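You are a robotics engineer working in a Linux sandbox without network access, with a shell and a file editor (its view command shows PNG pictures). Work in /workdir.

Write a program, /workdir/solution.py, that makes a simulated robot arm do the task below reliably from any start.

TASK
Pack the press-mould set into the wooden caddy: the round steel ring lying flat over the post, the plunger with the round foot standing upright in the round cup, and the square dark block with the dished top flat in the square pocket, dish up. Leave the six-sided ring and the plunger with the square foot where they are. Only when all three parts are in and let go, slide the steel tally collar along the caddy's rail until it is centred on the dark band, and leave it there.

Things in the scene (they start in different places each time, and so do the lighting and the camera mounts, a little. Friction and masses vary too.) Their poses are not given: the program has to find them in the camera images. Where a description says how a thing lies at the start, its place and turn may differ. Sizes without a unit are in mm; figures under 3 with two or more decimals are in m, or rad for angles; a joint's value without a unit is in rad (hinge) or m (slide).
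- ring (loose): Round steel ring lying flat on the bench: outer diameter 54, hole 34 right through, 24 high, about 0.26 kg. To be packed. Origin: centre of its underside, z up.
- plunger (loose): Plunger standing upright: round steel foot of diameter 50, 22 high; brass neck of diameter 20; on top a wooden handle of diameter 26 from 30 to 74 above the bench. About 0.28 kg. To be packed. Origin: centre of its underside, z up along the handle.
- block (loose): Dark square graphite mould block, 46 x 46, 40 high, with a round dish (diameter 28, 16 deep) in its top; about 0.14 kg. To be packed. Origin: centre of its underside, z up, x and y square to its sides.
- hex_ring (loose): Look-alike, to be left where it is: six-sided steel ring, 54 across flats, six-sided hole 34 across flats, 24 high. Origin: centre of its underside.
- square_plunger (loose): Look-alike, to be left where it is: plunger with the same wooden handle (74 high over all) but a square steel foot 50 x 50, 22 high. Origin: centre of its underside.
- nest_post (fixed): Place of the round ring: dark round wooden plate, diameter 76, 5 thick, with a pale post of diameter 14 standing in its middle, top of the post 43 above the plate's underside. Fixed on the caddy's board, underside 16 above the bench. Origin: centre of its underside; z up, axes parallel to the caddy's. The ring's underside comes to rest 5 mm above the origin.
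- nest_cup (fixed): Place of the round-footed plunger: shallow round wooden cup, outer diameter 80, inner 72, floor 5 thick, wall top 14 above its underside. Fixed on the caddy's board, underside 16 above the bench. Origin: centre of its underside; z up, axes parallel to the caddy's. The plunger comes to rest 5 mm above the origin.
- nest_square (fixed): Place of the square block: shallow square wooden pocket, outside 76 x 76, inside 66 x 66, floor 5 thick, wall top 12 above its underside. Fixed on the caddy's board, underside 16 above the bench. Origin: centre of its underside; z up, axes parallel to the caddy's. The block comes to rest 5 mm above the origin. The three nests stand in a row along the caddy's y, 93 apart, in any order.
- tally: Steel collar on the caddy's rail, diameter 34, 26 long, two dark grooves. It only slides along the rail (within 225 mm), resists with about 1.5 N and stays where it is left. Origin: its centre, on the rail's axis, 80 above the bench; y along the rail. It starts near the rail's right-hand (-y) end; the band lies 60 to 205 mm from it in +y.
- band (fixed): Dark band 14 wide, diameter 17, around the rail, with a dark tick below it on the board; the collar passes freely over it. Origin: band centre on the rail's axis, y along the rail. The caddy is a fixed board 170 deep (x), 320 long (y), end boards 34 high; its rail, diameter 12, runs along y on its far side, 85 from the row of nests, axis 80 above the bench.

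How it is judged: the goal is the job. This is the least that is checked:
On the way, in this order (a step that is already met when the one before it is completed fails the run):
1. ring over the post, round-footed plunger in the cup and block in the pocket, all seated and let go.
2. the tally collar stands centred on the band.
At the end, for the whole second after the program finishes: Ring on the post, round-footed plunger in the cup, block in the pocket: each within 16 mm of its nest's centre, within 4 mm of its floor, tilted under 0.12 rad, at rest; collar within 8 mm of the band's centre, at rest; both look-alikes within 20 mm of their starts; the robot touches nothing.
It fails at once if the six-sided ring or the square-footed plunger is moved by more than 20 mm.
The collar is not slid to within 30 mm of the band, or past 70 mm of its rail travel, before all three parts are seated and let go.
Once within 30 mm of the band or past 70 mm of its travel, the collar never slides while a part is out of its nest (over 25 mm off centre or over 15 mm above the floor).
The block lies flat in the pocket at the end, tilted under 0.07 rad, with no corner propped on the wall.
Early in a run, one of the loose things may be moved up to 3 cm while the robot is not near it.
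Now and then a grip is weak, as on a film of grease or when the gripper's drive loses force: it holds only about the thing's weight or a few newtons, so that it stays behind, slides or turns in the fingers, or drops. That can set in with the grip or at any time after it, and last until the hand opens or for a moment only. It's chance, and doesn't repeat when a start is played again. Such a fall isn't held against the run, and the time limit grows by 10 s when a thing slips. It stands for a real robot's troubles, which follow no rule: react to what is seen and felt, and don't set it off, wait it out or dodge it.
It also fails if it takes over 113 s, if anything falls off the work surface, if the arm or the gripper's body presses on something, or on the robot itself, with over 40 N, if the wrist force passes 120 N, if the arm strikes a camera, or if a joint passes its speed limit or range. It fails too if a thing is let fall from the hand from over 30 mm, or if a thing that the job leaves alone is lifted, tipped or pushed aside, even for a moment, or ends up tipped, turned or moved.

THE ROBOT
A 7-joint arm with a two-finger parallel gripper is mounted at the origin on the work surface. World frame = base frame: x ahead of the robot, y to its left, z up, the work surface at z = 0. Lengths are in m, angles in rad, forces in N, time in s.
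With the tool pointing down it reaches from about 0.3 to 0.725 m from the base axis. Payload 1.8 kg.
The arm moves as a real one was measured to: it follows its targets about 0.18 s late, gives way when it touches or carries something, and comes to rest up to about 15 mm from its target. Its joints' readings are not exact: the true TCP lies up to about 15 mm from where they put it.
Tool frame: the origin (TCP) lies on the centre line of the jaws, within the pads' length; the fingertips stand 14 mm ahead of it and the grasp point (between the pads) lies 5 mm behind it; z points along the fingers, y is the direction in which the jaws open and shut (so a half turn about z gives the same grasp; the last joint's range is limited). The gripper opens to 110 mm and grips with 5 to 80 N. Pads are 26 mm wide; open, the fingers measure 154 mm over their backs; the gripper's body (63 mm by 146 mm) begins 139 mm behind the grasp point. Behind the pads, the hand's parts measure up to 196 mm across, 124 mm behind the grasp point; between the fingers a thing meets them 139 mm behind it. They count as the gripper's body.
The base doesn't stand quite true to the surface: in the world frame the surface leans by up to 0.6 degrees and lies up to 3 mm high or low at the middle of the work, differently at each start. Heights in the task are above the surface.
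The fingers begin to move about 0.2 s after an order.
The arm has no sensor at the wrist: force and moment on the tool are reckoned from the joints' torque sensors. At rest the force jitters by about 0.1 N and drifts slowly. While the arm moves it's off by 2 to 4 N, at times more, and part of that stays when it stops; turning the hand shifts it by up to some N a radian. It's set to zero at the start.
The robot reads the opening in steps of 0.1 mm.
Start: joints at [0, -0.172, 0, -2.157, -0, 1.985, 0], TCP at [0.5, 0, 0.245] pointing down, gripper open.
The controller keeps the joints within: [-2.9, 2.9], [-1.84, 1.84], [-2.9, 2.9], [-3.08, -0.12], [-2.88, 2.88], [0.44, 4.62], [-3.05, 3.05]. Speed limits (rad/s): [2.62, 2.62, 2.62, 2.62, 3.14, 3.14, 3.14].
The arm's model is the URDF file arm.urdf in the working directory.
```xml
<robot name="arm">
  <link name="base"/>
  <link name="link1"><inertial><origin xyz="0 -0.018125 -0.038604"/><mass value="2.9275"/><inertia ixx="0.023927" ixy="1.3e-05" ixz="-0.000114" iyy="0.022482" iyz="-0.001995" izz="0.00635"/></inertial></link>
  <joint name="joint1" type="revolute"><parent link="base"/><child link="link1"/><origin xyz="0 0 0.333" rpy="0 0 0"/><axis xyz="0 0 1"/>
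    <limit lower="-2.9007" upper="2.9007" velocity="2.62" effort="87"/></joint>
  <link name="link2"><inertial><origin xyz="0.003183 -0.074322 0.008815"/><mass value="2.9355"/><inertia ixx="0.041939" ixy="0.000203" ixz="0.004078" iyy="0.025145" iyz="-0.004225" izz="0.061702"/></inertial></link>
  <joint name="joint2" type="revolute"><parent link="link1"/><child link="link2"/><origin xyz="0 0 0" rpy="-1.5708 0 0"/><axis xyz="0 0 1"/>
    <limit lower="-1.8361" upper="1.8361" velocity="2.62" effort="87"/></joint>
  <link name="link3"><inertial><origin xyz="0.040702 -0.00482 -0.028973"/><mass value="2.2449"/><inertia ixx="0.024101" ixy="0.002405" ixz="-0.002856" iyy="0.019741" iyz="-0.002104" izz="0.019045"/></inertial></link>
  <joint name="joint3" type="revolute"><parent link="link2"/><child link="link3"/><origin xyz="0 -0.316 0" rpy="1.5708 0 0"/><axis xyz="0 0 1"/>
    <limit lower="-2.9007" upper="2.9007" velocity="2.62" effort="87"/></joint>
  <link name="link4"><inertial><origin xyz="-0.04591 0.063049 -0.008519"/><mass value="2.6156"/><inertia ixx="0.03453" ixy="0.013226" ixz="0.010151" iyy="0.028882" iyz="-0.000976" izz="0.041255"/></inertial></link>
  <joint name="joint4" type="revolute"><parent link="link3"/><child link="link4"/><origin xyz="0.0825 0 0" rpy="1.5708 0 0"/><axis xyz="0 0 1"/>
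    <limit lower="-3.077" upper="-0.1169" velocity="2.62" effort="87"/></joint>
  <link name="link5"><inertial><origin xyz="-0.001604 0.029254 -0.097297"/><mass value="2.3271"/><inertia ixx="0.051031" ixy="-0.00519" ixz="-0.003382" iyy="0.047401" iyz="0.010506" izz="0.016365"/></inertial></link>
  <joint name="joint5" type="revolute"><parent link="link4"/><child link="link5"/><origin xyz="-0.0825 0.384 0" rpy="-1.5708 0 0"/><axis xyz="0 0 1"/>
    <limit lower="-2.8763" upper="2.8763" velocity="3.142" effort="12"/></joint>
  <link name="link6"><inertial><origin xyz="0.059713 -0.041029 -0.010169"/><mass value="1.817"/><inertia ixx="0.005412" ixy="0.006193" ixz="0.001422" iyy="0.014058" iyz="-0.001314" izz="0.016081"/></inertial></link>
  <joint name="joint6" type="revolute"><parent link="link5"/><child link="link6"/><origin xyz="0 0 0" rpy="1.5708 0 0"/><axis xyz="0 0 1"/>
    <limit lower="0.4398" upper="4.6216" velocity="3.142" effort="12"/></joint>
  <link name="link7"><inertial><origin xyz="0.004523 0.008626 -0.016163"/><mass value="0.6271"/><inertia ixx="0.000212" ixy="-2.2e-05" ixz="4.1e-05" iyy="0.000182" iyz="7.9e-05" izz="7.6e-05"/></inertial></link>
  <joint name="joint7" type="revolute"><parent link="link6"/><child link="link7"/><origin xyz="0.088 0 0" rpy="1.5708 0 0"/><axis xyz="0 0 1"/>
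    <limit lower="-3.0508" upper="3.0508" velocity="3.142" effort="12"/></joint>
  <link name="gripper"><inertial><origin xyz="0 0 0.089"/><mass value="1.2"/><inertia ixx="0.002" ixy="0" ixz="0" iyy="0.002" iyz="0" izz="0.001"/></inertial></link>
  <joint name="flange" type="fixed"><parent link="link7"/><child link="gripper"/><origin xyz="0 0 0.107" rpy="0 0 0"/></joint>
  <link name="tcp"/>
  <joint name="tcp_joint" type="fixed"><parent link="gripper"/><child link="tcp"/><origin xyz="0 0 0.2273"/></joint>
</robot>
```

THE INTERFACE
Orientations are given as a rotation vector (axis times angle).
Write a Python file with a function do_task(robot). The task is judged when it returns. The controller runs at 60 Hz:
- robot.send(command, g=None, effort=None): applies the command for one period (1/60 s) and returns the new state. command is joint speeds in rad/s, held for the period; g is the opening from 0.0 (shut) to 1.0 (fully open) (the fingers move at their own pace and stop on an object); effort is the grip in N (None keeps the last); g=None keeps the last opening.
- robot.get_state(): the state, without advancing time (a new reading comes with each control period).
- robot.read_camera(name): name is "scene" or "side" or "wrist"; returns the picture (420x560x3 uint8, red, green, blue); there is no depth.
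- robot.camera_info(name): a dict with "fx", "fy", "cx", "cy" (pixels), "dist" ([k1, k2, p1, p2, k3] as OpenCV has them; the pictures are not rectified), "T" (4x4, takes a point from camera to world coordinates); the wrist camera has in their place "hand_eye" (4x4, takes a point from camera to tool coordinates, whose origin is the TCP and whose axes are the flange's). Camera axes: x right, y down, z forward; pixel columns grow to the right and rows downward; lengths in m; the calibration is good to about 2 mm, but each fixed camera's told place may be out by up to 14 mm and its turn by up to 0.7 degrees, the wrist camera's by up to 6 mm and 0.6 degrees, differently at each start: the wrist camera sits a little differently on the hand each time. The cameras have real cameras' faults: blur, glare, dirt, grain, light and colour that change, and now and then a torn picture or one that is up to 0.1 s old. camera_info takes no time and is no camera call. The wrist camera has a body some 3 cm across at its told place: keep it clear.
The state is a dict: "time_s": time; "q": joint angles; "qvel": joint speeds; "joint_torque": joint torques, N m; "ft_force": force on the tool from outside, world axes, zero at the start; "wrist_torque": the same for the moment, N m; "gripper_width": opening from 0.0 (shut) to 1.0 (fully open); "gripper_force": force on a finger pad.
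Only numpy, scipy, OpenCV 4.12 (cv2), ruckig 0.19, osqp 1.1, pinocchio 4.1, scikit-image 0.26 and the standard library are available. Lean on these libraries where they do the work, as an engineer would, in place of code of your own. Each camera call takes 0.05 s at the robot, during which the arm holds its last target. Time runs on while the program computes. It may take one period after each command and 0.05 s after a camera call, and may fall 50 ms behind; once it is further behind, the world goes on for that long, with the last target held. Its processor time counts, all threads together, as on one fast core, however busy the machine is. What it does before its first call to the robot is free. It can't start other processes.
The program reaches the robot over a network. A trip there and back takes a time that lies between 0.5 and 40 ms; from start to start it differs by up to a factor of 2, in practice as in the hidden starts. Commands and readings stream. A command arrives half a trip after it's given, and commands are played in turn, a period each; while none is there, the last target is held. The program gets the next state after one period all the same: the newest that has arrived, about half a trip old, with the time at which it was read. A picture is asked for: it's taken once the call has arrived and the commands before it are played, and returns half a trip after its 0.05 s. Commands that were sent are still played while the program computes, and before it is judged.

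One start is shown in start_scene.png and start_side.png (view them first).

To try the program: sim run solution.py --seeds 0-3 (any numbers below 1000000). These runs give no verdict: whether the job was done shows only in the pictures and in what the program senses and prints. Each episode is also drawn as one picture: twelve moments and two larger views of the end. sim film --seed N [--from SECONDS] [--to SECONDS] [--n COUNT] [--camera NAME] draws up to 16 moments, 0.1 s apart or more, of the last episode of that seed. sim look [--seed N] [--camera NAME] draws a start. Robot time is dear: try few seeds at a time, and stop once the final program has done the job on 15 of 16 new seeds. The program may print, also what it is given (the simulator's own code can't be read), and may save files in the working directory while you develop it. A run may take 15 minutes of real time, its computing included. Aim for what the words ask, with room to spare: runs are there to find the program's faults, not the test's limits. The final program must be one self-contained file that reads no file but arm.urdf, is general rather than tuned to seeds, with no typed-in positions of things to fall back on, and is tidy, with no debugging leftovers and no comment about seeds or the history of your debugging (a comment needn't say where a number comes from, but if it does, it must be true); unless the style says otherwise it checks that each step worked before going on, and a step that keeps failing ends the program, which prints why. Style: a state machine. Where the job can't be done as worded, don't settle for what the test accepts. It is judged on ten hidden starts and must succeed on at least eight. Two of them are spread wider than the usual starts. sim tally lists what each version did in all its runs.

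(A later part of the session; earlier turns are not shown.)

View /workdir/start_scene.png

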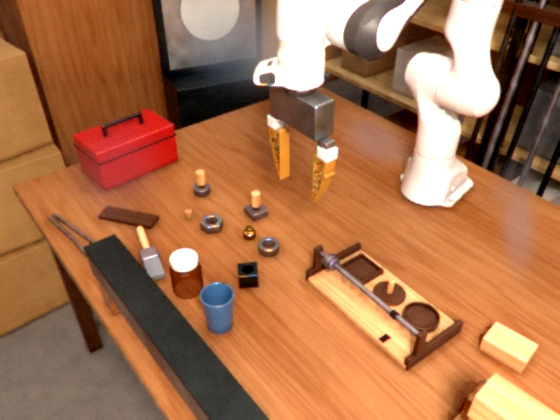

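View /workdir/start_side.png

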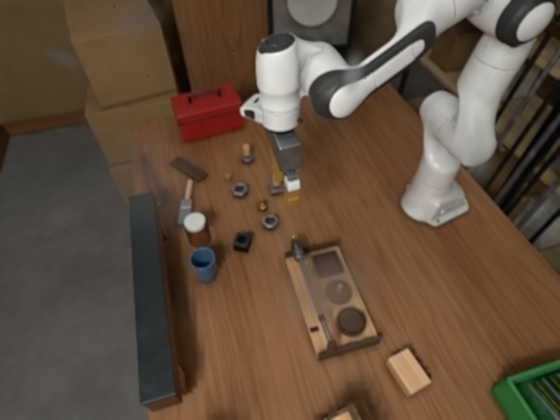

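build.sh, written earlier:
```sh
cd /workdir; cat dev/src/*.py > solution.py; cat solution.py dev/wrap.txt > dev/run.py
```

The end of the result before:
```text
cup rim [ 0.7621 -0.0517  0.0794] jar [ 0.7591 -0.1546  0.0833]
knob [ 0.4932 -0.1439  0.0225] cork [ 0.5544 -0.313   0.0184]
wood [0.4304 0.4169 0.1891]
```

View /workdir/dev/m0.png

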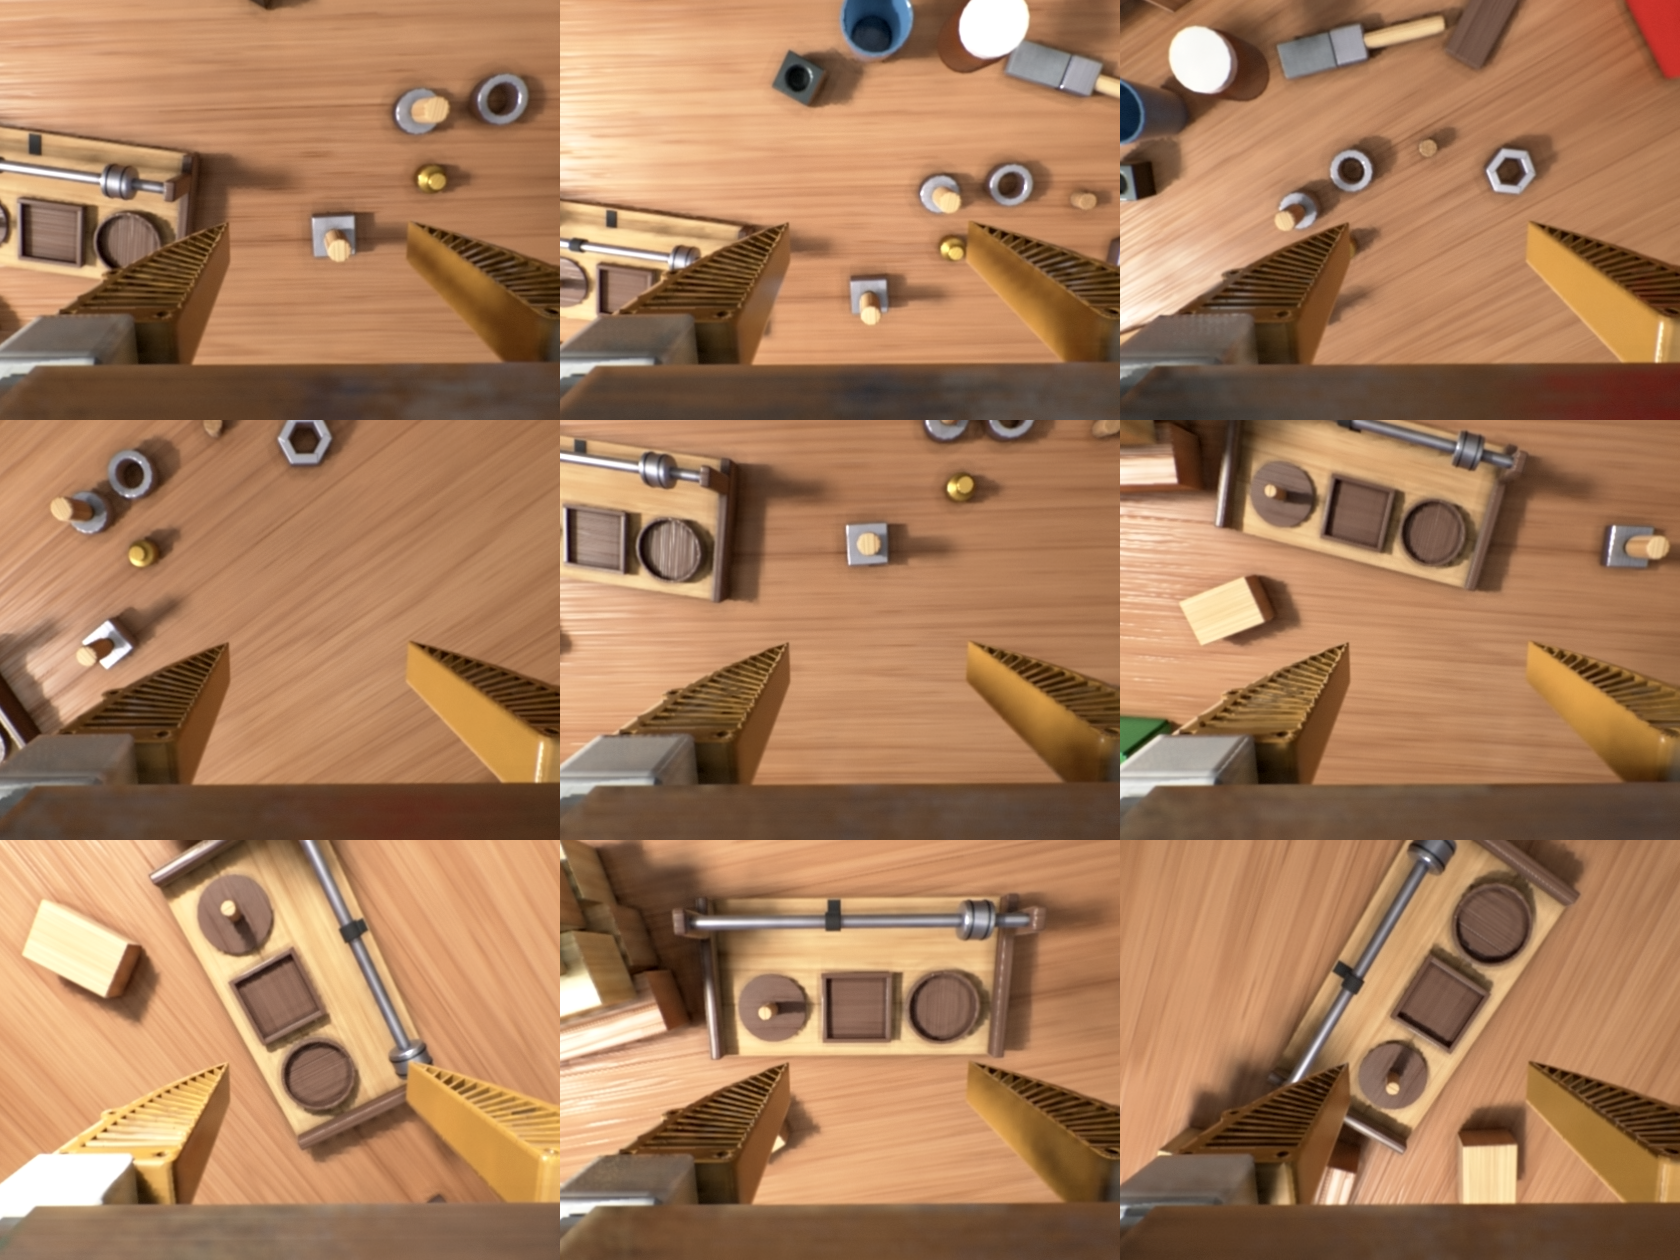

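```bash
cd /workdir; python3 - <<'EOF'
exec(open('dev/lib.py').read())
R=pickle.load(open('dev/runs/r18533_12687.pkl','rb'))
cam=Camera(R['info']); cam.hand_eye=R['he']; k=Kinematics(); k.offsets,k.base=R['off'],R['base']
A=[]
for i,u,v in [(5,60,181),(6,23,115)]:
    s=R['shots'][i];P=View(cam,s['pic'],s['q'],k.tool(s['q']),s['w']).projection; A+=[u*P[2]-P[0],v*P[2]-P[1]]
x=np.linalg.svd(np.array(A))[2][-1]; print(x[:3]/x[3])
# search all saved pictures for row discontinuities
out=[]
pics=[(f,i,s[0]) for f in FILES[2:] for i,s in enumerate(pickle.load(open(f,'rb'))[2])]+[(f,i,s['pic']) for f in glob.glob('dev/runs/*') for i,s in enumerate(pickle.load(open(f,'rb'))['shots'])]
for f,i,p in pics:
    g=p.astype(np.float32).mean(2); d=np.abs(np.diff(g,axis=0)).mean(1)[:345]; r=d[2:-2]/(d[:-4]+d[4:])*2; out.append((r.max(),r.argmax(),f,i,p))
out.sort(key=lambda x:-x[0]); print([o[:4] for o in out[:5]])
tile([pickle.load(open(FILES[5],'rb'))[2][5][0][:,:,::-1]]+[o[4][:,:,::-1] for o in out[:5]],3,'dev/m0.png')
EOF
```

View /workdir/dev/m0.png

```text
[0.3636 0.4145 0.2054]
[(np.float32(5.3518777), np.int64(65), 'dev/runs/r18528_12686.pkl', 19), (np.float32(3.801013), np.int64(213), 'dev/runs/r18528_12686.pkl', 7), (np.float32(3.6879618), np.int64(114), 'dev/runs/r18533_12687.pkl', 11), (np.float32(3.6518574), np.int64(49), 'dev/runs/r18528_12686.pkl', 12), (np.float32(3.5908139), np.int64(97), 'dev/runs/r18528_12686.pkl', 23)]
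```

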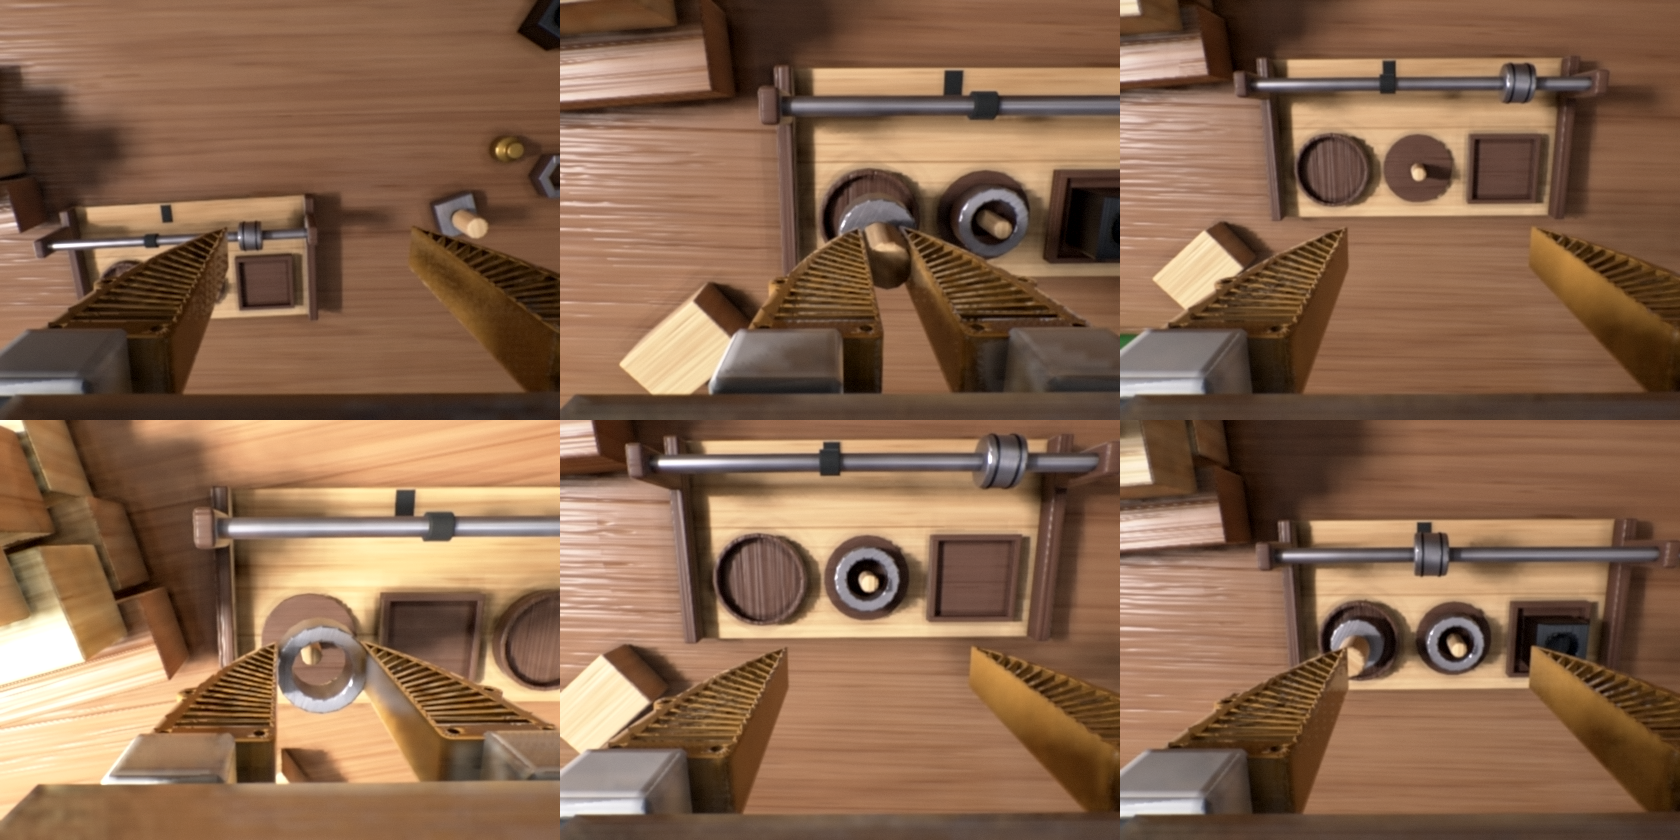

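```bash
cd /workdir; python3 - <<'EOF'
exec(open('dev/lib.py').read())
R=pickle.load(open('dev/runs/r18533_12687.pkl','rb'))
cam=Camera(R['info']); cam.hand_eye=R['he']; k=Kinematics(); k.offsets,k.base=R['off'],R['base']
A=[]
for i,u,v in [(5,60,181),(6,43,60)]:
    s=R['shots'][i];P=View(cam,s['pic'],s['q'],k.tool(s['q']),s['w']).projection; A+=[u*P[2]-P[0],v*P[2]-P[1]]
x=np.linalg.svd(np.array(A))[2][-1]; print('wood',x[:3]/x[3])

def sub(p,*pairs):
    s=open(p).read()
    for a,b in zip(pairs[::2],pairs[1::2]):
        assert a in s,a
        s=s.replace(a,b)
    open(p,'w').write(s)
def between(p,a,b,new):
    s=open(p).read(); i=s.index(a); j=s.index(b,i); open(p,'w').write(s[:i]+new+s[j:])
open('dev/ed.py','w').write('''
def sub(p,*pairs):
    s=open(p).read()
    for a,b in zip(pairs[::2],pairs[1::2]):
        assert a in s,a
        s=s.replace(a,b)
    open(p,'w').write(s)
def between(p,a,b,new):
    s=open(p).read(); i=s.index(a); j=s.index(b,i); open(p,'w').write(s[:i]+new+s[j:])
A,S,V,W,J=('dev/src/'+n for n in ('1_arm.py','2_shapes.py','3_vision.py','4_world.py','5_job.py'))
''')
exec(open('dev/ed.py').read())
sub(A,"    FAST = (0.45, 1.3, 1.9)      # speed, acceleration, turning speed\n    CARRY = (0.35, 0.9, 1.6)\n    NEAR = (0.14, 0.6, 1.0)\n    GENTLE = (0.08, 0.4, 0.5)\n    FEEL = (0.025, 0.3, 0.5)",
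"    JOINT_SPEED = np.array([1.4] * 6 + [1.8])\n    JOINT_ACCELERATION = np.array([4.0] * 6 + [5.5])\n    FAST = (0.45, 1.3)      # speed and acceleration of the hand\n    CARRY = (0.35, 0.9)\n    NEAR = (0.14, 0.6)\n    GENTLE = (0.08, 0.4)\n    FEEL = (0.025, 0.3)",
"            command = np.clip((target - self.target) / DT, -self.COMMAND_LIMIT, self.COMMAND_LIMIT)\n",
"            command = (target - self.target) / DT\n            command /= max(1, np.abs(command).max() / self.COMMAND_LIMIT)\n")
between(A,"        speed, acceleration, turning = pace","        plan.max_jerk",'''        step = np.array(pose, float) - self.goal
        joints = [self.q_ref]
        for share in np.linspace(0, 1, 13):
            joints.append(self.kinematics.solve(self.goal + step * share, joints[-1]))
        spans = np.r_[np.linalg.norm(step[:3]), 12 * np.abs(np.diff(joints[1:], axis=0)).max(axis=0)] + 1e-5
        plan = InputParameter(1)
        plan.target_position = [1.0]
        plan.max_velocity = [min(np.r_[pace[0], self.JOINT_SPEED] / spans)]
        plan.max_acceleration = [min(np.r_[pace[1], self.JOINT_ACCELERATION] / spans)]
''')
sub(V,"class Scan:",'''def fit_either(shape, pose, view, usual, unusual, reach):
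    """Fit within the usual sigma, unless the unusual one matches clearly better. Returns the pose and its match."""
    plain, other = fit(shape, pose, [view], usual, reach), fit(shape, pose, [view], unusual, reach)
    plain_score, other_score = view.match(shape, plain)[0], view.match(shape, other)[0]
    return (other, other_score) if other_score > plain_score + 0.08 else (plain, plain_score)


class Scan:''')
sub(J,'''        picture = self.robot.read_camera("wrist")
''','''        pictures = [self.robot.read_camera("wrist") for _ in range(2)]
        first, second = (cv2.resize(picture, (70, 105), interpolation=cv2.INTER_AREA) for picture in pictures)
        if cv2.absdiff(first, second).mean(axis=(1, 2)).max() > 8:      # one is torn: a third outvotes it
            picture = np.sort(pictures + [self.robot.read_camera("wrist")], axis=0)[1]
        else:
            picture = cv2.addWeighted(pictures[0], 0.5, pictures[1], 0.5, 0)
''',
"RESTING_SIGMA = (0.003, 0.003, 0.003, 0.08, 0.08, 0.1)","""FLAT_SIGMA, PROPPED_SIGMA = (0.003, 0.003, 0.001, 0, 0, 0.1), (0.004, 0.004, 0.004, 0.1, 0.1, 0.1)
FIRM_SIGMA, SLID_SIGMA = (0.002, 0.001, 0.0003, 0, 0, 0.01), (0.004, 0.001, 0.007, 0.01, 0.15, 0.02)""",
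"sigma=(0.003, 0.003, 0.001, 0, 0, 0.1))","sigma=FLAT_SIGMA)","NEST_FLOOR, RESTING_SIGMA)","NEST_FLOOR, PROPPED_SIGMA)",
"""        poses = [fit(shape, guess, [view], RESTING_SIGMA, reach=8) for guess in guesses]
        pose = max(poses, key=lambda pose: view.match(shape, pose)[0])
        score, share = view.match(shape, pose)
        if score < 0.5 or share < 0.5:
""","""        pose, score = max((fit_either(shape, guess, view, FLAT_SIGMA, PROPPED_SIGMA, 8) for guess in guesses),
                          key=lambda found: found[1])
        if score < 0.55 or view.match(shape, pose)[1] < 0.5:
""","x, y, z, =","x, y, z =",
"self.arm.width < PARTS[self.name].width - 0.006","self.arm.width < PARTS[self.name].width - 0.009",
"""        pose = fit(shape, expected, [view], (0.003, 0.001, 0.005, 0.01, 0.1, 0.02), reach=16)
        score = view.match(shape, pose)[0]
""","""        pose, score = fit_either(shape, expected, view, FIRM_SIGMA, SLID_SIGMA, 20)
""","level - 0.005, Arm.FEEL","level - 0.009, Arm.FEEL",
"""        if name not in self.to_pack or world.is_seated(name, world.caddy):
            return State.CHECK_PART
""","",
"abs(arm.width - part.width) > 0.004 or","not -0.007 < arm.width - part.width < 0.003 or",
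"abs(arm.width - 0.034) > 0.004","not 0.028 < arm.width < 0.037","arm.width < 0.028\n","arm.width < 0.026\n",
"""        view = self.look_at(self.world.nest(self.name)[:3, 3], self.arm.goal[3])
        if not self.sight_in_nest(view, self.name):
            return self.failed("check", "the part is not seated", State.LOCATE)
        self.to_pack.remove(self.name)
        return State.CHOOSE_PART
""","""        nest, yaw = self.world.nest(self.name)[:3, 3], self.arm.goal[3]
        for turn in (0.0, -0.7 * np.sign(yaw - bearing(nest))):
            if self.sight_in_nest(self.look_at(nest, yaw + turn, TRAVEL_HEIGHT - 0.01), self.name):
                self.to_pack.remove(self.name)
                return State.CHOOSE_PART
        return self.failed("check", "the part is not seated", State.LOCATE)
""",
"""        self.to_pack = [name for name in PARTS if not self.sight_in_nest(view, name)]
        if self.to_pack:
            return self.failed("check", f"not seated: {', '.join(self.to_pack)}", State.CHOOSE_PART)
""","""        for name in PARTS:
            if not self.sight_in_nest(view, name):
                self.name, self.to_pack = name, [name]
                return self.failed("check", "the part does not look seated any more", State.CHECK_PART)
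""",
"TIME_LIMIT, TIME_PER_SLIP = 113.0, 10.0\n","")
EOF
sh dev/build.sh; sim run dev/run.py --seeds 0-2,5-9 > dev/out.txt; grep -v -E '[A-Z_]{4,}$' dev/out.txt
```

```text
wood [0.3348 0.5087 0.0429]
seed 0: ran (77.36 s, 4.27 s of it while the program computed)
  peaks (forces smoothed over 0.04 s; joint_speed as a share of its limit): {'wrist_N': 6.24, 'joint_speed': 0.57}
  printed:
      15.7 s          views agree to 0.57 px; nests ('ring', 'plunger', 'block'); collar at -100.5 mm (0.58), band at 84.5 mm (0.43)
      18.0 s  ring    grip at [ 0.464 -0.411  0.005 -0.7  ], 31.5 mm from the plan, risk 0.14
      21.2 s  ring    gripped 50.8 mm with 40.2 N
      22.1 s  ring    in hand: shifted 0.2 mm, tilt 0.01, match 0.86
      27.7 s  ring    in hand: shifted 0.2 mm, tilt 0.00, match 0.72
      27.7 s  ring    nest [ 0.1  0.1 -2.1]
      30.3 s  ring    stands 0.1 mm above the nest's floor
      32.6 s  ring    ring is at (0.5, 1.0, -0.6) mm in its nest, tilt 0.00, match 0.95
      34.9 s  block   grip at [ 0.634 -0.254  0.014  1.008], 0.3 mm from the plan, risk 0.00
      38.0 s  block   gripped 43.5 mm with 40.0 N
      38.8 s  block   in hand: shifted 0.2 mm, tilt 0.01, match 0.84
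      44.5 s  block   in hand: shifted 1.2 mm, tilt 0.00, match 0.84
      44.5 s  block   nest [-0.7  1.8  0. ]
      47.0 s  block   stands -3.4 mm above the nest's floor
      49.1 s  block   block is at (1.2, 4.5, 0.7) mm in its nest, tilt 0.00, match 0.90
      50.6 s  plunger grip at [ 0.503  0.061  0.036 -1.1  ], 0.5 mm from the plan, risk 0.02
      53.5 s  plunger gripped 22.1 mm with 40.0 N
      54.4 s  plunger in hand: shifted 0.5 mm, tilt 0.00, match 0.75
      59.5 s  plunger in hand: shifted 0.6 mm, tilt 0.00, match 0.59
      59.5 s  plunger nest [-0.3  0.6  2.1]
      62.0 s  plunger stands -3.4 mm above the nest's floor
      64.0 s  plunger plunger is at (1.2, 1.8, -2.2) mm in its nest, tilt 0.00, match 0.69
      64.9 s          ring is at (0.9, 0.9, -2.4) mm in its nest, tilt 0.00, match 0.89
      64.9 s          block is at (0.6, 2.8, 0.1) mm in its nest, tilt 0.00, match 0.75
      64.9 s          plunger is at (1.3, 1.9, 0.1) mm in its nest, tilt 0.00, match 0.71
      66.8 s          collar is -183.5 mm from the band, match 0.54
      75.7 s          collar is -1.5 mm from the band, match 0.49
      75.7 s          done: the set is packed and the collar is on the band
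    offsets [ -0.   13.9  -1.8   2.7  20.7 -14.3  20.7] [ -0.    0.   -9.3  -5.8 -21.    0. ]
    dev/runs/r18723_16547.pkl
seed 1: ran (76.98 s, 4.27 s of it while the program computed)
  peaks (forces smoothed over 0.04 s; joint_speed as a share of its limit): {'wrist_N': 6.12, 'joint_speed': 0.58}
  printed:
      15.8 s          views agree to 0.54 px; nests ('plunger', 'block', 'ring'); collar at -84.0 mm (0.49), band at 29.5 mm (0.50)
      18.1 s  ring    grip at [ 0.458 -0.019  0.005  1.5  ], 1.5 mm from the plan, risk 0.32
      21.1 s  ring    gripped 50.3 mm with 40.0 N
      22.0 s  ring    in hand: shifted 0.3 mm, tilt 0.01, match 0.82
      27.6 s  ring    in hand: shifted 0.6 mm, tilt 0.00, match 0.85
      27.6 s  ring    nest [-1.2 -0.8 -1.1]
      29.8 s  ring    stands 5.3 mm above the nest's floor
      29.9 s  ring    in hand: shifted 1.2 mm, tilt 0.00, match 0.78
      32.3 s  ring    ring is at (1.6, 1.3, -0.7) mm in its nest, tilt 0.00, match 0.96
      34.4 s  block   grip at [ 0.588 -0.206  0.014 -1.371], 2.4 mm from the plan, risk 0.18
      37.4 s  block   gripped 43.7 mm with 40.0 N
      38.3 s  block   in hand: shifted 1.3 mm, tilt 0.00, match 0.78
      44.0 s  block   in hand: shifted 0.8 mm, tilt 0.00, match 0.86
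      44.0 s  block   nest [-1.6 -0.1 -0.7]
      46.2 s  block   stands -1.7 mm above the nest's floor
      48.3 s  block   block is at (2.5, -0.8, 0.7) mm in its nest, tilt 0.00, match 0.89
      50.9 s  plunger grip at [ 0.549 -0.389  0.035  0.4  ], 0.8 mm from the plan, risk 0.07
      53.8 s  plunger gripped 22.1 mm with 40.0 N
      54.7 s  plunger in hand: shifted 0.6 mm, tilt 0.01, match 0.78
      60.0 s  plunger in hand: shifted 1.0 mm, tilt 0.00, match 0.87
      60.0 s  plunger nest [-1.7  0.1 -0.5]
      62.2 s  plunger stands -1.6 mm above the nest's floor
      64.3 s  plunger plunger is at (2.0, 1.0, -0.5) mm in its nest, tilt 0.00, match 0.89
      65.3 s          ring is at (1.7, 1.2, -0.7) mm in its nest, tilt 0.00, match 0.94
      65.3 s          block is at (2.7, 0.0, 0.8) mm in its nest, tilt 0.00, match 0.82
      65.3 s          plunger is at (1.9, 0.3, -0.0) mm in its nest, tilt 0.00, match 0.82
      67.3 s          collar is -113.5 mm from the band, match 0.39
      75.3 s          collar is 0.0 mm from the band, match 0.37
      75.3 s          done: the set is packed and the collar is on the band
    offsets [ -0.1   0.1  -3.1 -20.3  18.4  -1.2  22.6] [ -0.   -0.   -6.3   3.8 -25.3  -0. ]
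    dev/runs/r18720_16548.pkl
seed 2: ran (82.53 s, 4.4 s of it while the program computed)
  peaks (forces smoothed over 0.04 s; joint_speed as a share of its limit): {'wrist_N': 8.64, 'joint_speed': 0.57}
  printed:
      15.7 s          views agree to 0.68 px; nests ('block', 'plunger', 'ring'); collar at -83.5 mm (0.55), band at 64.0 mm (0.43)
      17.5 s  ring    grip at [ 0.405 -0.265  0.005 -0.8  ], 3.3 mm from the plan, risk 0.00
      20.7 s  ring    gripped 50.4 mm with 40.0 N
      21.6 s  ring    in hand: shifted 1.3 mm, tilt 0.01, match 0.77
      26.7 s  ring    in hand: shifted 0.4 mm, tilt 0.00, match 0.63
      26.7 s  ring    nest [-1.4 -0.3 -0.7]
      29.0 s  ring    stands -1.2 mm above the nest's floor
      31.1 s  ring    ring is at (0.7, 1.7, -0.5) mm in its nest, tilt 0.00, match 0.89
      33.0 s  block   grip at [ 0.649 -0.018  0.014  0.783], 1.6 mm from the plan, risk 0.03
      36.1 s  block   gripped 43.8 mm with 40.0 N
      37.0 s  block   in hand: shifted 1.3 mm, tilt 0.01, match 0.76
      42.3 s  block   in hand: shifted 0.5 mm, tilt 0.00, match 0.74
      42.3 s  block   nest [-2.3  0.8 -1.2]
      44.7 s  block   stands -1.9 mm above the nest's floor
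      47.0 s  block   block is at (2.6, 0.5, -0.2) mm in its nest, tilt 0.00, match 0.74
      48.9 s  plunger grip at [ 0.507 -0.309  0.036 -0.3  ], 1.8 mm from the plan, risk 0.00
      51.9 s  plunger gripped 23.2 mm with 40.0 N
      52.6 s  plunger in hand: shifted 9.6 mm, tilt 0.16, match 0.72
      52.6 s  plunger the part has slid in the hand
      56.5 s  plunger grip at [ 0.507 -0.309  0.036 -0.3  ], 9.1 mm from the plan, risk 0.00
      59.6 s  plunger gripped 22.1 mm with 40.0 N
      60.5 s  plunger in hand: shifted 1.6 mm, tilt 0.01, match 0.73
      65.5 s  plunger in hand: shifted 0.8 mm, tilt 0.00, match 0.55
      65.5 s  plunger nest [-1.6 -0.2  0.4]
      67.9 s  plunger stands -3.4 mm above the nest's floor
      70.0 s  plunger plunger is at (1.1, 1.0, -1.7) mm in its nest, tilt 0.00, match 0.80
      70.9 s          ring is at (0.7, 1.8, -0.6) mm in its nest, tilt 0.00, match 0.85
      70.9 s          block is at (2.1, 1.6, 0.0) mm in its nest, tilt 0.00, match 0.61
      70.9 s          plunger is at (1.3, 1.1, -0.5) mm in its nest, tilt 0.00, match 0.79
      72.8 s          collar is -147.5 mm from the band, match 0.50
      80.9 s          collar is 0.5 mm from the band, match 0.52
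      80.9 s          done: the set is packed and the collar is on the band
    offsets [ -0.2  -0.6   0.8 -20.4  24.4   3.2   7.1] [ -0.    0.    2.  -10.6 -10.   -0. ]
    dev/runs/r18728_16551.pkl
seed 5: ran (75.32 s, 4.11 s of it while the program computed)
  peaks (forces smoothed over 0.04 s; joint_speed as a share of its limit): {'wrist_N': 6.02, 'joint_speed': 0.57}
  printed:
      15.7 s          views agree to 0.56 px; nests ('ring', 'plunger', 'block'); collar at -89.5 mm (0.57), band at 24.5 mm (0.50)
      17.9 s  ring    grip at [ 0.632 -0.215  0.005  0.9  ], 0.7 mm from the plan, risk 0.02
      21.0 s  ring    gripped 50.3 mm with 40.0 N
      21.9 s  ring    in hand: shifted 0.4 mm, tilt 0.01, match 0.84
      27.3 s  ring    in hand: shifted 0.7 mm, tilt 0.00, match 0.78
      27.3 s  ring    nest [-0.9  0.3 -1.3]
      29.7 s  ring    stands -0.4 mm above the nest's floor
      32.0 s  ring    ring is at (1.4, 1.0, -1.1) mm in its nest, tilt 0.00, match 0.96
      34.2 s  plunger grip at [ 0.555 -0.461  0.036 -1.1  ], 0.7 mm from the plan, risk 0.05
      37.6 s  plunger gripped 22.1 mm with 40.0 N
      38.5 s  plunger in hand: shifted 1.3 mm, tilt 0.01, match 0.81
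      44.3 s  plunger in hand: shifted 0.4 mm, tilt 0.00, match 0.73
      44.3 s  plunger nest [-0.7  0.1 -1.1]
      46.5 s  plunger stands -2.4 mm above the nest's floor
      48.5 s  plunger plunger is at (2.2, 0.3, -0.5) mm in its nest, tilt 0.00, match 0.91
      50.1 s  block   grip at [ 0.685  0.08   0.014 -1.261], 1.0 mm from the plan, risk 1.20
      53.1 s  block   gripped 43.7 mm with 40.0 N
      54.0 s  block   in hand: shifted 1.5 mm, tilt 0.01, match 0.85
      58.8 s  block   in hand: shifted 0.4 mm, tilt 0.00, match 0.73
      58.8 s  block   nest [-0.7 -0.4 -1.5]
      61.3 s  block   stands -2.2 mm above the nest's floor
      63.4 s  block   block is at (1.8, 1.3, 0.0) mm in its nest, tilt 0.00, match 0.84
      64.5 s          ring is at (1.5, 1.0, -1.0) mm in its nest, tilt 0.00, match 0.91
      64.5 s          block is at (1.8, 1.3, -0.3) mm in its nest, tilt 0.00, match 0.83
      64.5 s          plunger is at (1.6, -0.2, -0.5) mm in its nest, tilt 0.00, match 0.88
      66.3 s          collar is -112.5 mm from the band, match 0.52
      73.7 s          collar is -1.5 mm from the band, match 0.54
      73.7 s          done: the set is packed and the collar is on the band
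    offsets [-0.1  5.  -2.5 -9.8 20.2 -8.3 14.2] [  0.   -0.   -6.5 -12.1 -21.8  -0. ]
    dev/runs/r18723_16553.pkl
seed 6: ran (82.84 s, 4.47 s of it while the program computed)
  peaks (forces smoothed over 0.04 s; joint_speed as a share of its limit): {'wrist_N': 9.85, 'joint_speed': 0.57}
  printed:
      16.2 s          views agree to 0.63 px; nests ('block', 'plunger', 'ring'); collar at -101.5 mm (0.59), band at 53.0 mm (0.41)
      17.7 s  ring    grip at [ 0.678 -0.183  0.006 -1.   ], 22.9 mm from the plan, risk 0.10
      21.6 s  ring    gripped 50.6 mm with 40.0 N
      22.4 s  ring    in hand: shifted 2.2 mm, tilt 0.01, match 0.87
      28.9 s  ring    in hand: shifted 0.4 mm, tilt 0.00, match 0.78
      28.9 s  ring    nest [-1.1 -0.8 -0.9]
      31.5 s  ring    stands -6.1 mm above the nest's floor
      33.8 s  ring    ring is at (3.3, 1.4, -0.8) mm in its nest, tilt 0.00, match 0.94
      35.4 s  block   grip at [ 0.445 -0.098  0.014 -1.547], 2.2 mm from the plan, risk 0.32
      38.4 s  block   gripped 44.0 mm with 39.9 N
      39.3 s  block   in hand: shifted 17.1 mm, tilt 0.04, match 0.73
      39.3 s  block   the part has slid in the hand
      42.7 s  block   grip at [ 0.447 -0.097  0.014 -1.544], 8.7 mm from the plan, risk 0.15
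      45.7 s  block   gripped 43.7 mm with 40.0 N
      46.7 s  block   in hand: shifted 1.2 mm, tilt 0.01, match 0.79
      50.7 s  block   in hand: shifted 0.9 mm, tilt 0.00, match 0.78
      50.7 s  block   nest [-2.7 -0.6 -0.5]
      52.9 s  block   stands -0.1 mm above the nest's floor
      55.2 s  block   block is at (1.5, 3.4, 0.7) mm in its nest, tilt 0.00, match 0.77
      56.5 s  plunger grip at [ 0.588 -0.106  0.036 -0.9  ], 0.7 mm from the plan, risk 0.05
      59.5 s  plunger gripped 22.0 mm with 40.0 N
      60.4 s  plunger in hand: shifted 1.9 mm, tilt 0.01, match 0.75
      65.1 s  plunger in hand: shifted 0.8 mm, tilt 0.00, match 0.67
      65.1 s  plunger nest [-1.7 -1.1  0.5]
      67.5 s  plunger stands -5.2 mm above the nest's floor
      69.7 s  plunger plunger is at (3.1, 0.6, -0.4) mm in its nest, tilt 0.00, match 0.83
      70.6 s          ring is at (3.8, 1.9, -0.8) mm in its nest, tilt 0.00, match 0.87
      70.6 s          block is at (2.0, 1.9, 0.4) mm in its nest, tilt 0.00, match 0.81
      70.6 s          plunger is at (3.6, 0.5, -0.2) mm in its nest, tilt 0.00, match 0.78
      72.6 s          collar is -153.0 mm from the band, match 0.56
      81.1 s          collar is -0.5 mm from the band, match 0.55
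      81.1 s          done: the set is packed and the collar is on the band
    offsets [ -0.2  -2.6   2.3 -22.7  24.2   7.   12.4] [  0.   -0.   -6.1 -11.8 -20.4  -0. ]
    dev/runs/r18804_28542.pkl
seed 7: ran (76.73 s, 4.26 s of it while the program computed)
  peaks (forces smoothed over 0.04 s; joint_speed as a share of its limit): {'wrist_N': 8.18, 'joint_speed': 0.57}
  printed:
      15.8 s          views agree to 0.66 px; nests ('block', 'ring', 'plunger'); collar at -102.0 mm (0.58), band at 80.5 mm (0.38)
      17.8 s  ring    grip at [ 0.588 -0.343  0.005 -1.2  ], 1.6 mm from the plan, risk 0.01
      21.0 s  ring    gripped 50.8 mm with 40.0 N
      21.9 s  ring    in hand: shifted 0.7 mm, tilt 0.01, match 0.85
      28.3 s  ring    in hand: shifted 0.1 mm, tilt 0.00, match 0.74
      28.3 s  ring    nest [-0.   0.3  0.8]
      31.0 s  ring    stands -2.3 mm above the nest's floor
      33.1 s  ring    ring is at (1.5, 0.8, -2.3) mm in its nest, tilt 0.00, match 0.95
      34.9 s  plunger grip at [ 0.436 -0.075  0.036 -0.2  ], 1.4 mm from the plan, risk 0.09
      38.0 s  plunger gripped 22.1 mm with 40.0 N
      38.9 s  plunger in hand: shifted 0.4 mm, tilt 0.01, match 0.69
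      43.5 s  plunger in hand: shifted 0.7 mm, tilt 0.00, match 0.74
      43.5 s  plunger nest [0.1 0.2 0.5]
      45.9 s  plunger stands 0.6 mm above the nest's floor
      48.0 s  plunger plunger is at (0.6, 1.7, -0.1) mm in its nest, tilt 0.00, match 0.87
      49.9 s  block   grip at [ 0.533 -0.103  0.014 -0.58 ], 0.7 mm from the plan, risk 0.67
      53.1 s  block   gripped 43.5 mm with 40.0 N
      54.0 s  block   in hand: shifted 0.9 mm, tilt 0.01, match 0.71
      58.5 s  block   in hand: shifted 0.8 mm, tilt 0.00, match 0.78
      58.5 s  block   nest [-0.1  0.1  1.2]
      61.2 s  block   stands -1.7 mm above the nest's floor
      63.3 s  block   block is at (2.3, 2.0, -0.3) mm in its nest, tilt 0.00, match 0.90
      64.4 s          ring is at (1.5, 0.9, -3.1) mm in its nest, tilt 0.00, match 0.95
      64.4 s          block is at (1.9, 2.1, -2.0) mm in its nest, tilt 0.00, match 0.86
      64.4 s          plunger is at (0.4, 2.2, -2.6) mm in its nest, tilt 0.00, match 0.87
      66.5 s          collar is -182.5 mm from the band, match 0.54
      75.1 s          collar is 0.5 mm from the band, match 0.53
      75.1 s          done: the set is packed and the collar is on the band
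    offsets [ -0.1   3.3  -3.7 -12.6  19.9  -6.4  26. ] [-0.   0.  -0.2 -6.5 -6.4  0. ]
    dev/runs/r18797_29014.pkl
seed 8: ran (75.01 s, 4.43 s of it while the program computed)
  peaks (forces smoothed over 0.04 s; joint_speed as a share of its limit): {'wrist_N': 7.34, 'joint_speed': 0.57}
  printed:
      16.1 s          views agree to 0.68 px; nests ('block', 'plunger', 'ring'); collar at -89.0 mm (0.56), band at 25.0 mm (0.50)
      17.6 s  ring    grip at [ 0.516 -0.235  0.005 -0.7  ], 0.7 mm from the plan, risk 0.24
      20.7 s  ring    gripped 51.0 mm with 40.0 N
      21.7 s  ring    in hand: shifted 0.6 mm, tilt 0.01, match 0.88
      27.3 s  ring    in hand: shifted 0.8 mm, tilt 0.00, match 0.85
      27.3 s  ring    nest [-0.2 -0.5 -0.4]
      29.9 s  ring    stands -2.4 mm above the nest's floor
      32.2 s  ring    ring is at (1.0, 0.3, -0.5) mm in its nest, tilt 0.00, match 0.96
      34.0 s  block   grip at [ 0.478 -0.158  0.014 -1.328], 0.6 mm from the plan, risk 0.00
      37.1 s  block   gripped 43.8 mm with 39.9 N
      38.0 s  block   in hand: shifted 0.7 mm, tilt 0.00, match 0.88
      42.5 s  block   in hand: shifted 1.9 mm, tilt 0.00, match 0.82
      42.5 s  block   nest [-0.4  1.7 -2.3]
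      44.9 s  block   stands 0.8 mm above the nest's floor
      47.0 s  block   block is at (1.1, 0.3, -0.1) mm in its nest, tilt 0.00, match 0.91
      48.9 s  plunger grip at [ 0.414 -0.42   0.036 -0.9  ], 0.8 mm from the plan, risk 0.02
      52.2 s  plunger gripped 23.2 mm with 40.0 N
      53.1 s  plunger in hand: shifted 0.9 mm, tilt 0.01, match 0.75
      58.4 s  plunger in hand: shifted 0.8 mm, tilt 0.00, match 0.69
      58.4 s  plunger nest [-0.3  0.4 -0.3]
      60.6 s  plunger stands -3.1 mm above the nest's floor
      62.8 s  plunger plunger is at (2.1, 0.1, -0.0) mm in its nest, tilt 0.00, match 0.86
      63.8 s          ring is at (1.2, 0.8, -0.7) mm in its nest, tilt 0.00, match 0.96
      63.8 s          block is at (2.0, 0.3, 1.0) mm in its nest, tilt 0.00, match 0.81
      63.8 s          plunger is at (2.5, 0.2, 0.2) mm in its nest, tilt 0.00, match 0.87
      65.7 s          collar is -113.5 mm from the band, match 0.57
      73.3 s          collar is 0.0 mm from the band, match 0.57
      73.3 s          done: the set is packed and the collar is on the band
    offsets [ -0.1 -26.5  -4.2 -24.4  20.8 -10.4  15.8] [  0.    0.   -9.    1.3 -11.1   0. ]
    dev/runs/r18791_29017.pkl
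seed 9: ran (75.88 s, 4.35 s of it while the program computed)
  peaks (forces smoothed over 0.04 s; joint_speed as a share of its limit): {'wrist_N': 7.27, 'joint_speed': 0.57}
  printed:
      15.9 s          views agree to 0.60 px; nests ('plunger', 'ring', 'block'); collar at -98.5 mm (0.57), band at 85.5 mm (0.43)
      17.6 s  ring    grip at [ 0.646 -0.186  0.005 -1.   ], 1.6 mm from the plan, risk 0.01
      20.7 s  ring    gripped 50.1 mm with 40.0 N
      21.6 s  ring    in hand: shifted 0.9 mm, tilt 0.01, match 0.80
      27.4 s  ring    in hand: shifted 0.4 mm, tilt 0.00, match 0.80
      27.4 s  ring    nest [-0.9 -0.1 -0.6]
      29.8 s  ring    stands -1.8 mm above the nest's floor
      32.0 s  ring    ring is at (2.0, 0.8, -1.0) mm in its nest, tilt 0.00, match 0.95
      34.5 s  block   grip at [ 0.372 -0.45   0.014 -1.207], 1.9 mm from the plan, risk 0.00
      37.5 s  block   gripped 43.7 mm with 40.0 N
      38.4 s  block   in hand: shifted 1.2 mm, tilt 0.01, match 0.75
      43.9 s  block   in hand: shifted 0.4 mm, tilt 0.00, match 0.62
      43.9 s  block   nest [-0.5 -0.3 -0.8]
      46.1 s  block   stands -0.4 mm above the nest's floor
      48.2 s  block   block is at (1.1, 0.1, -0.3) mm in its nest, tilt 0.00, match 0.80
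      50.3 s  plunger grip at [ 0.507 -0.154  0.036 -0.5  ], 2.4 mm from the plan, risk 0.02
      53.4 s  plunger gripped 23.2 mm with 40.0 N
      54.2 s  plunger in hand: shifted 0.7 mm, tilt 0.01, match 0.74
      58.5 s  plunger in hand: shifted 0.2 mm, tilt 0.00, match 0.79
      58.5 s  plunger nest [-1.1 -0.4  1.2]
      60.7 s  plunger stands -2.1 mm above the nest's floor
      62.7 s  plunger plunger is at (2.3, -0.1, -3.1) mm in its nest, tilt 0.00, match 0.86
      63.8 s          ring is at (2.0, 0.8, -0.7) mm in its nest, tilt 0.00, match 0.95
      63.8 s          block is at (1.2, 0.2, 0.3) mm in its nest, tilt 0.00, match 0.75
      63.8 s          plunger is at (2.4, -0.8, -1.9) mm in its nest, tilt 0.00, match 0.82
      65.8 s          collar is -183.5 mm from the band, match 0.51
      74.2 s          collar is -0.5 mm from the band, match 0.51
      74.2 s          done: the set is packed and the collar is on the band
    offsets [ -0.2  -4.6  -0.4 -16.6  23.9  -7.7  12.5] [ 0.   0.  -0.9  2.2 -8.3  0. ]
    dev/runs/r18800_30782.pkl
seed 0 drawn, picture: /workdir/pics/film_18_0.png
seed 1 drawn, picture: /workdir/pics/film_18_1.png
seed 2 drawn, picture: /workdir/pics/film_18_2.png
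seed 5 drawn, picture: /workdir/pics/film_18_5.png
seed 6 drawn, picture: /workdir/pics/film_18_6.png
seed 7 drawn, picture: /workdir/pics/film_18_7.png
seed 8 drawn, picture: /workdir/pics/film_18_8.png
seed 9 drawn, picture: /workdir/pics/film_18_9.png
8 run
```

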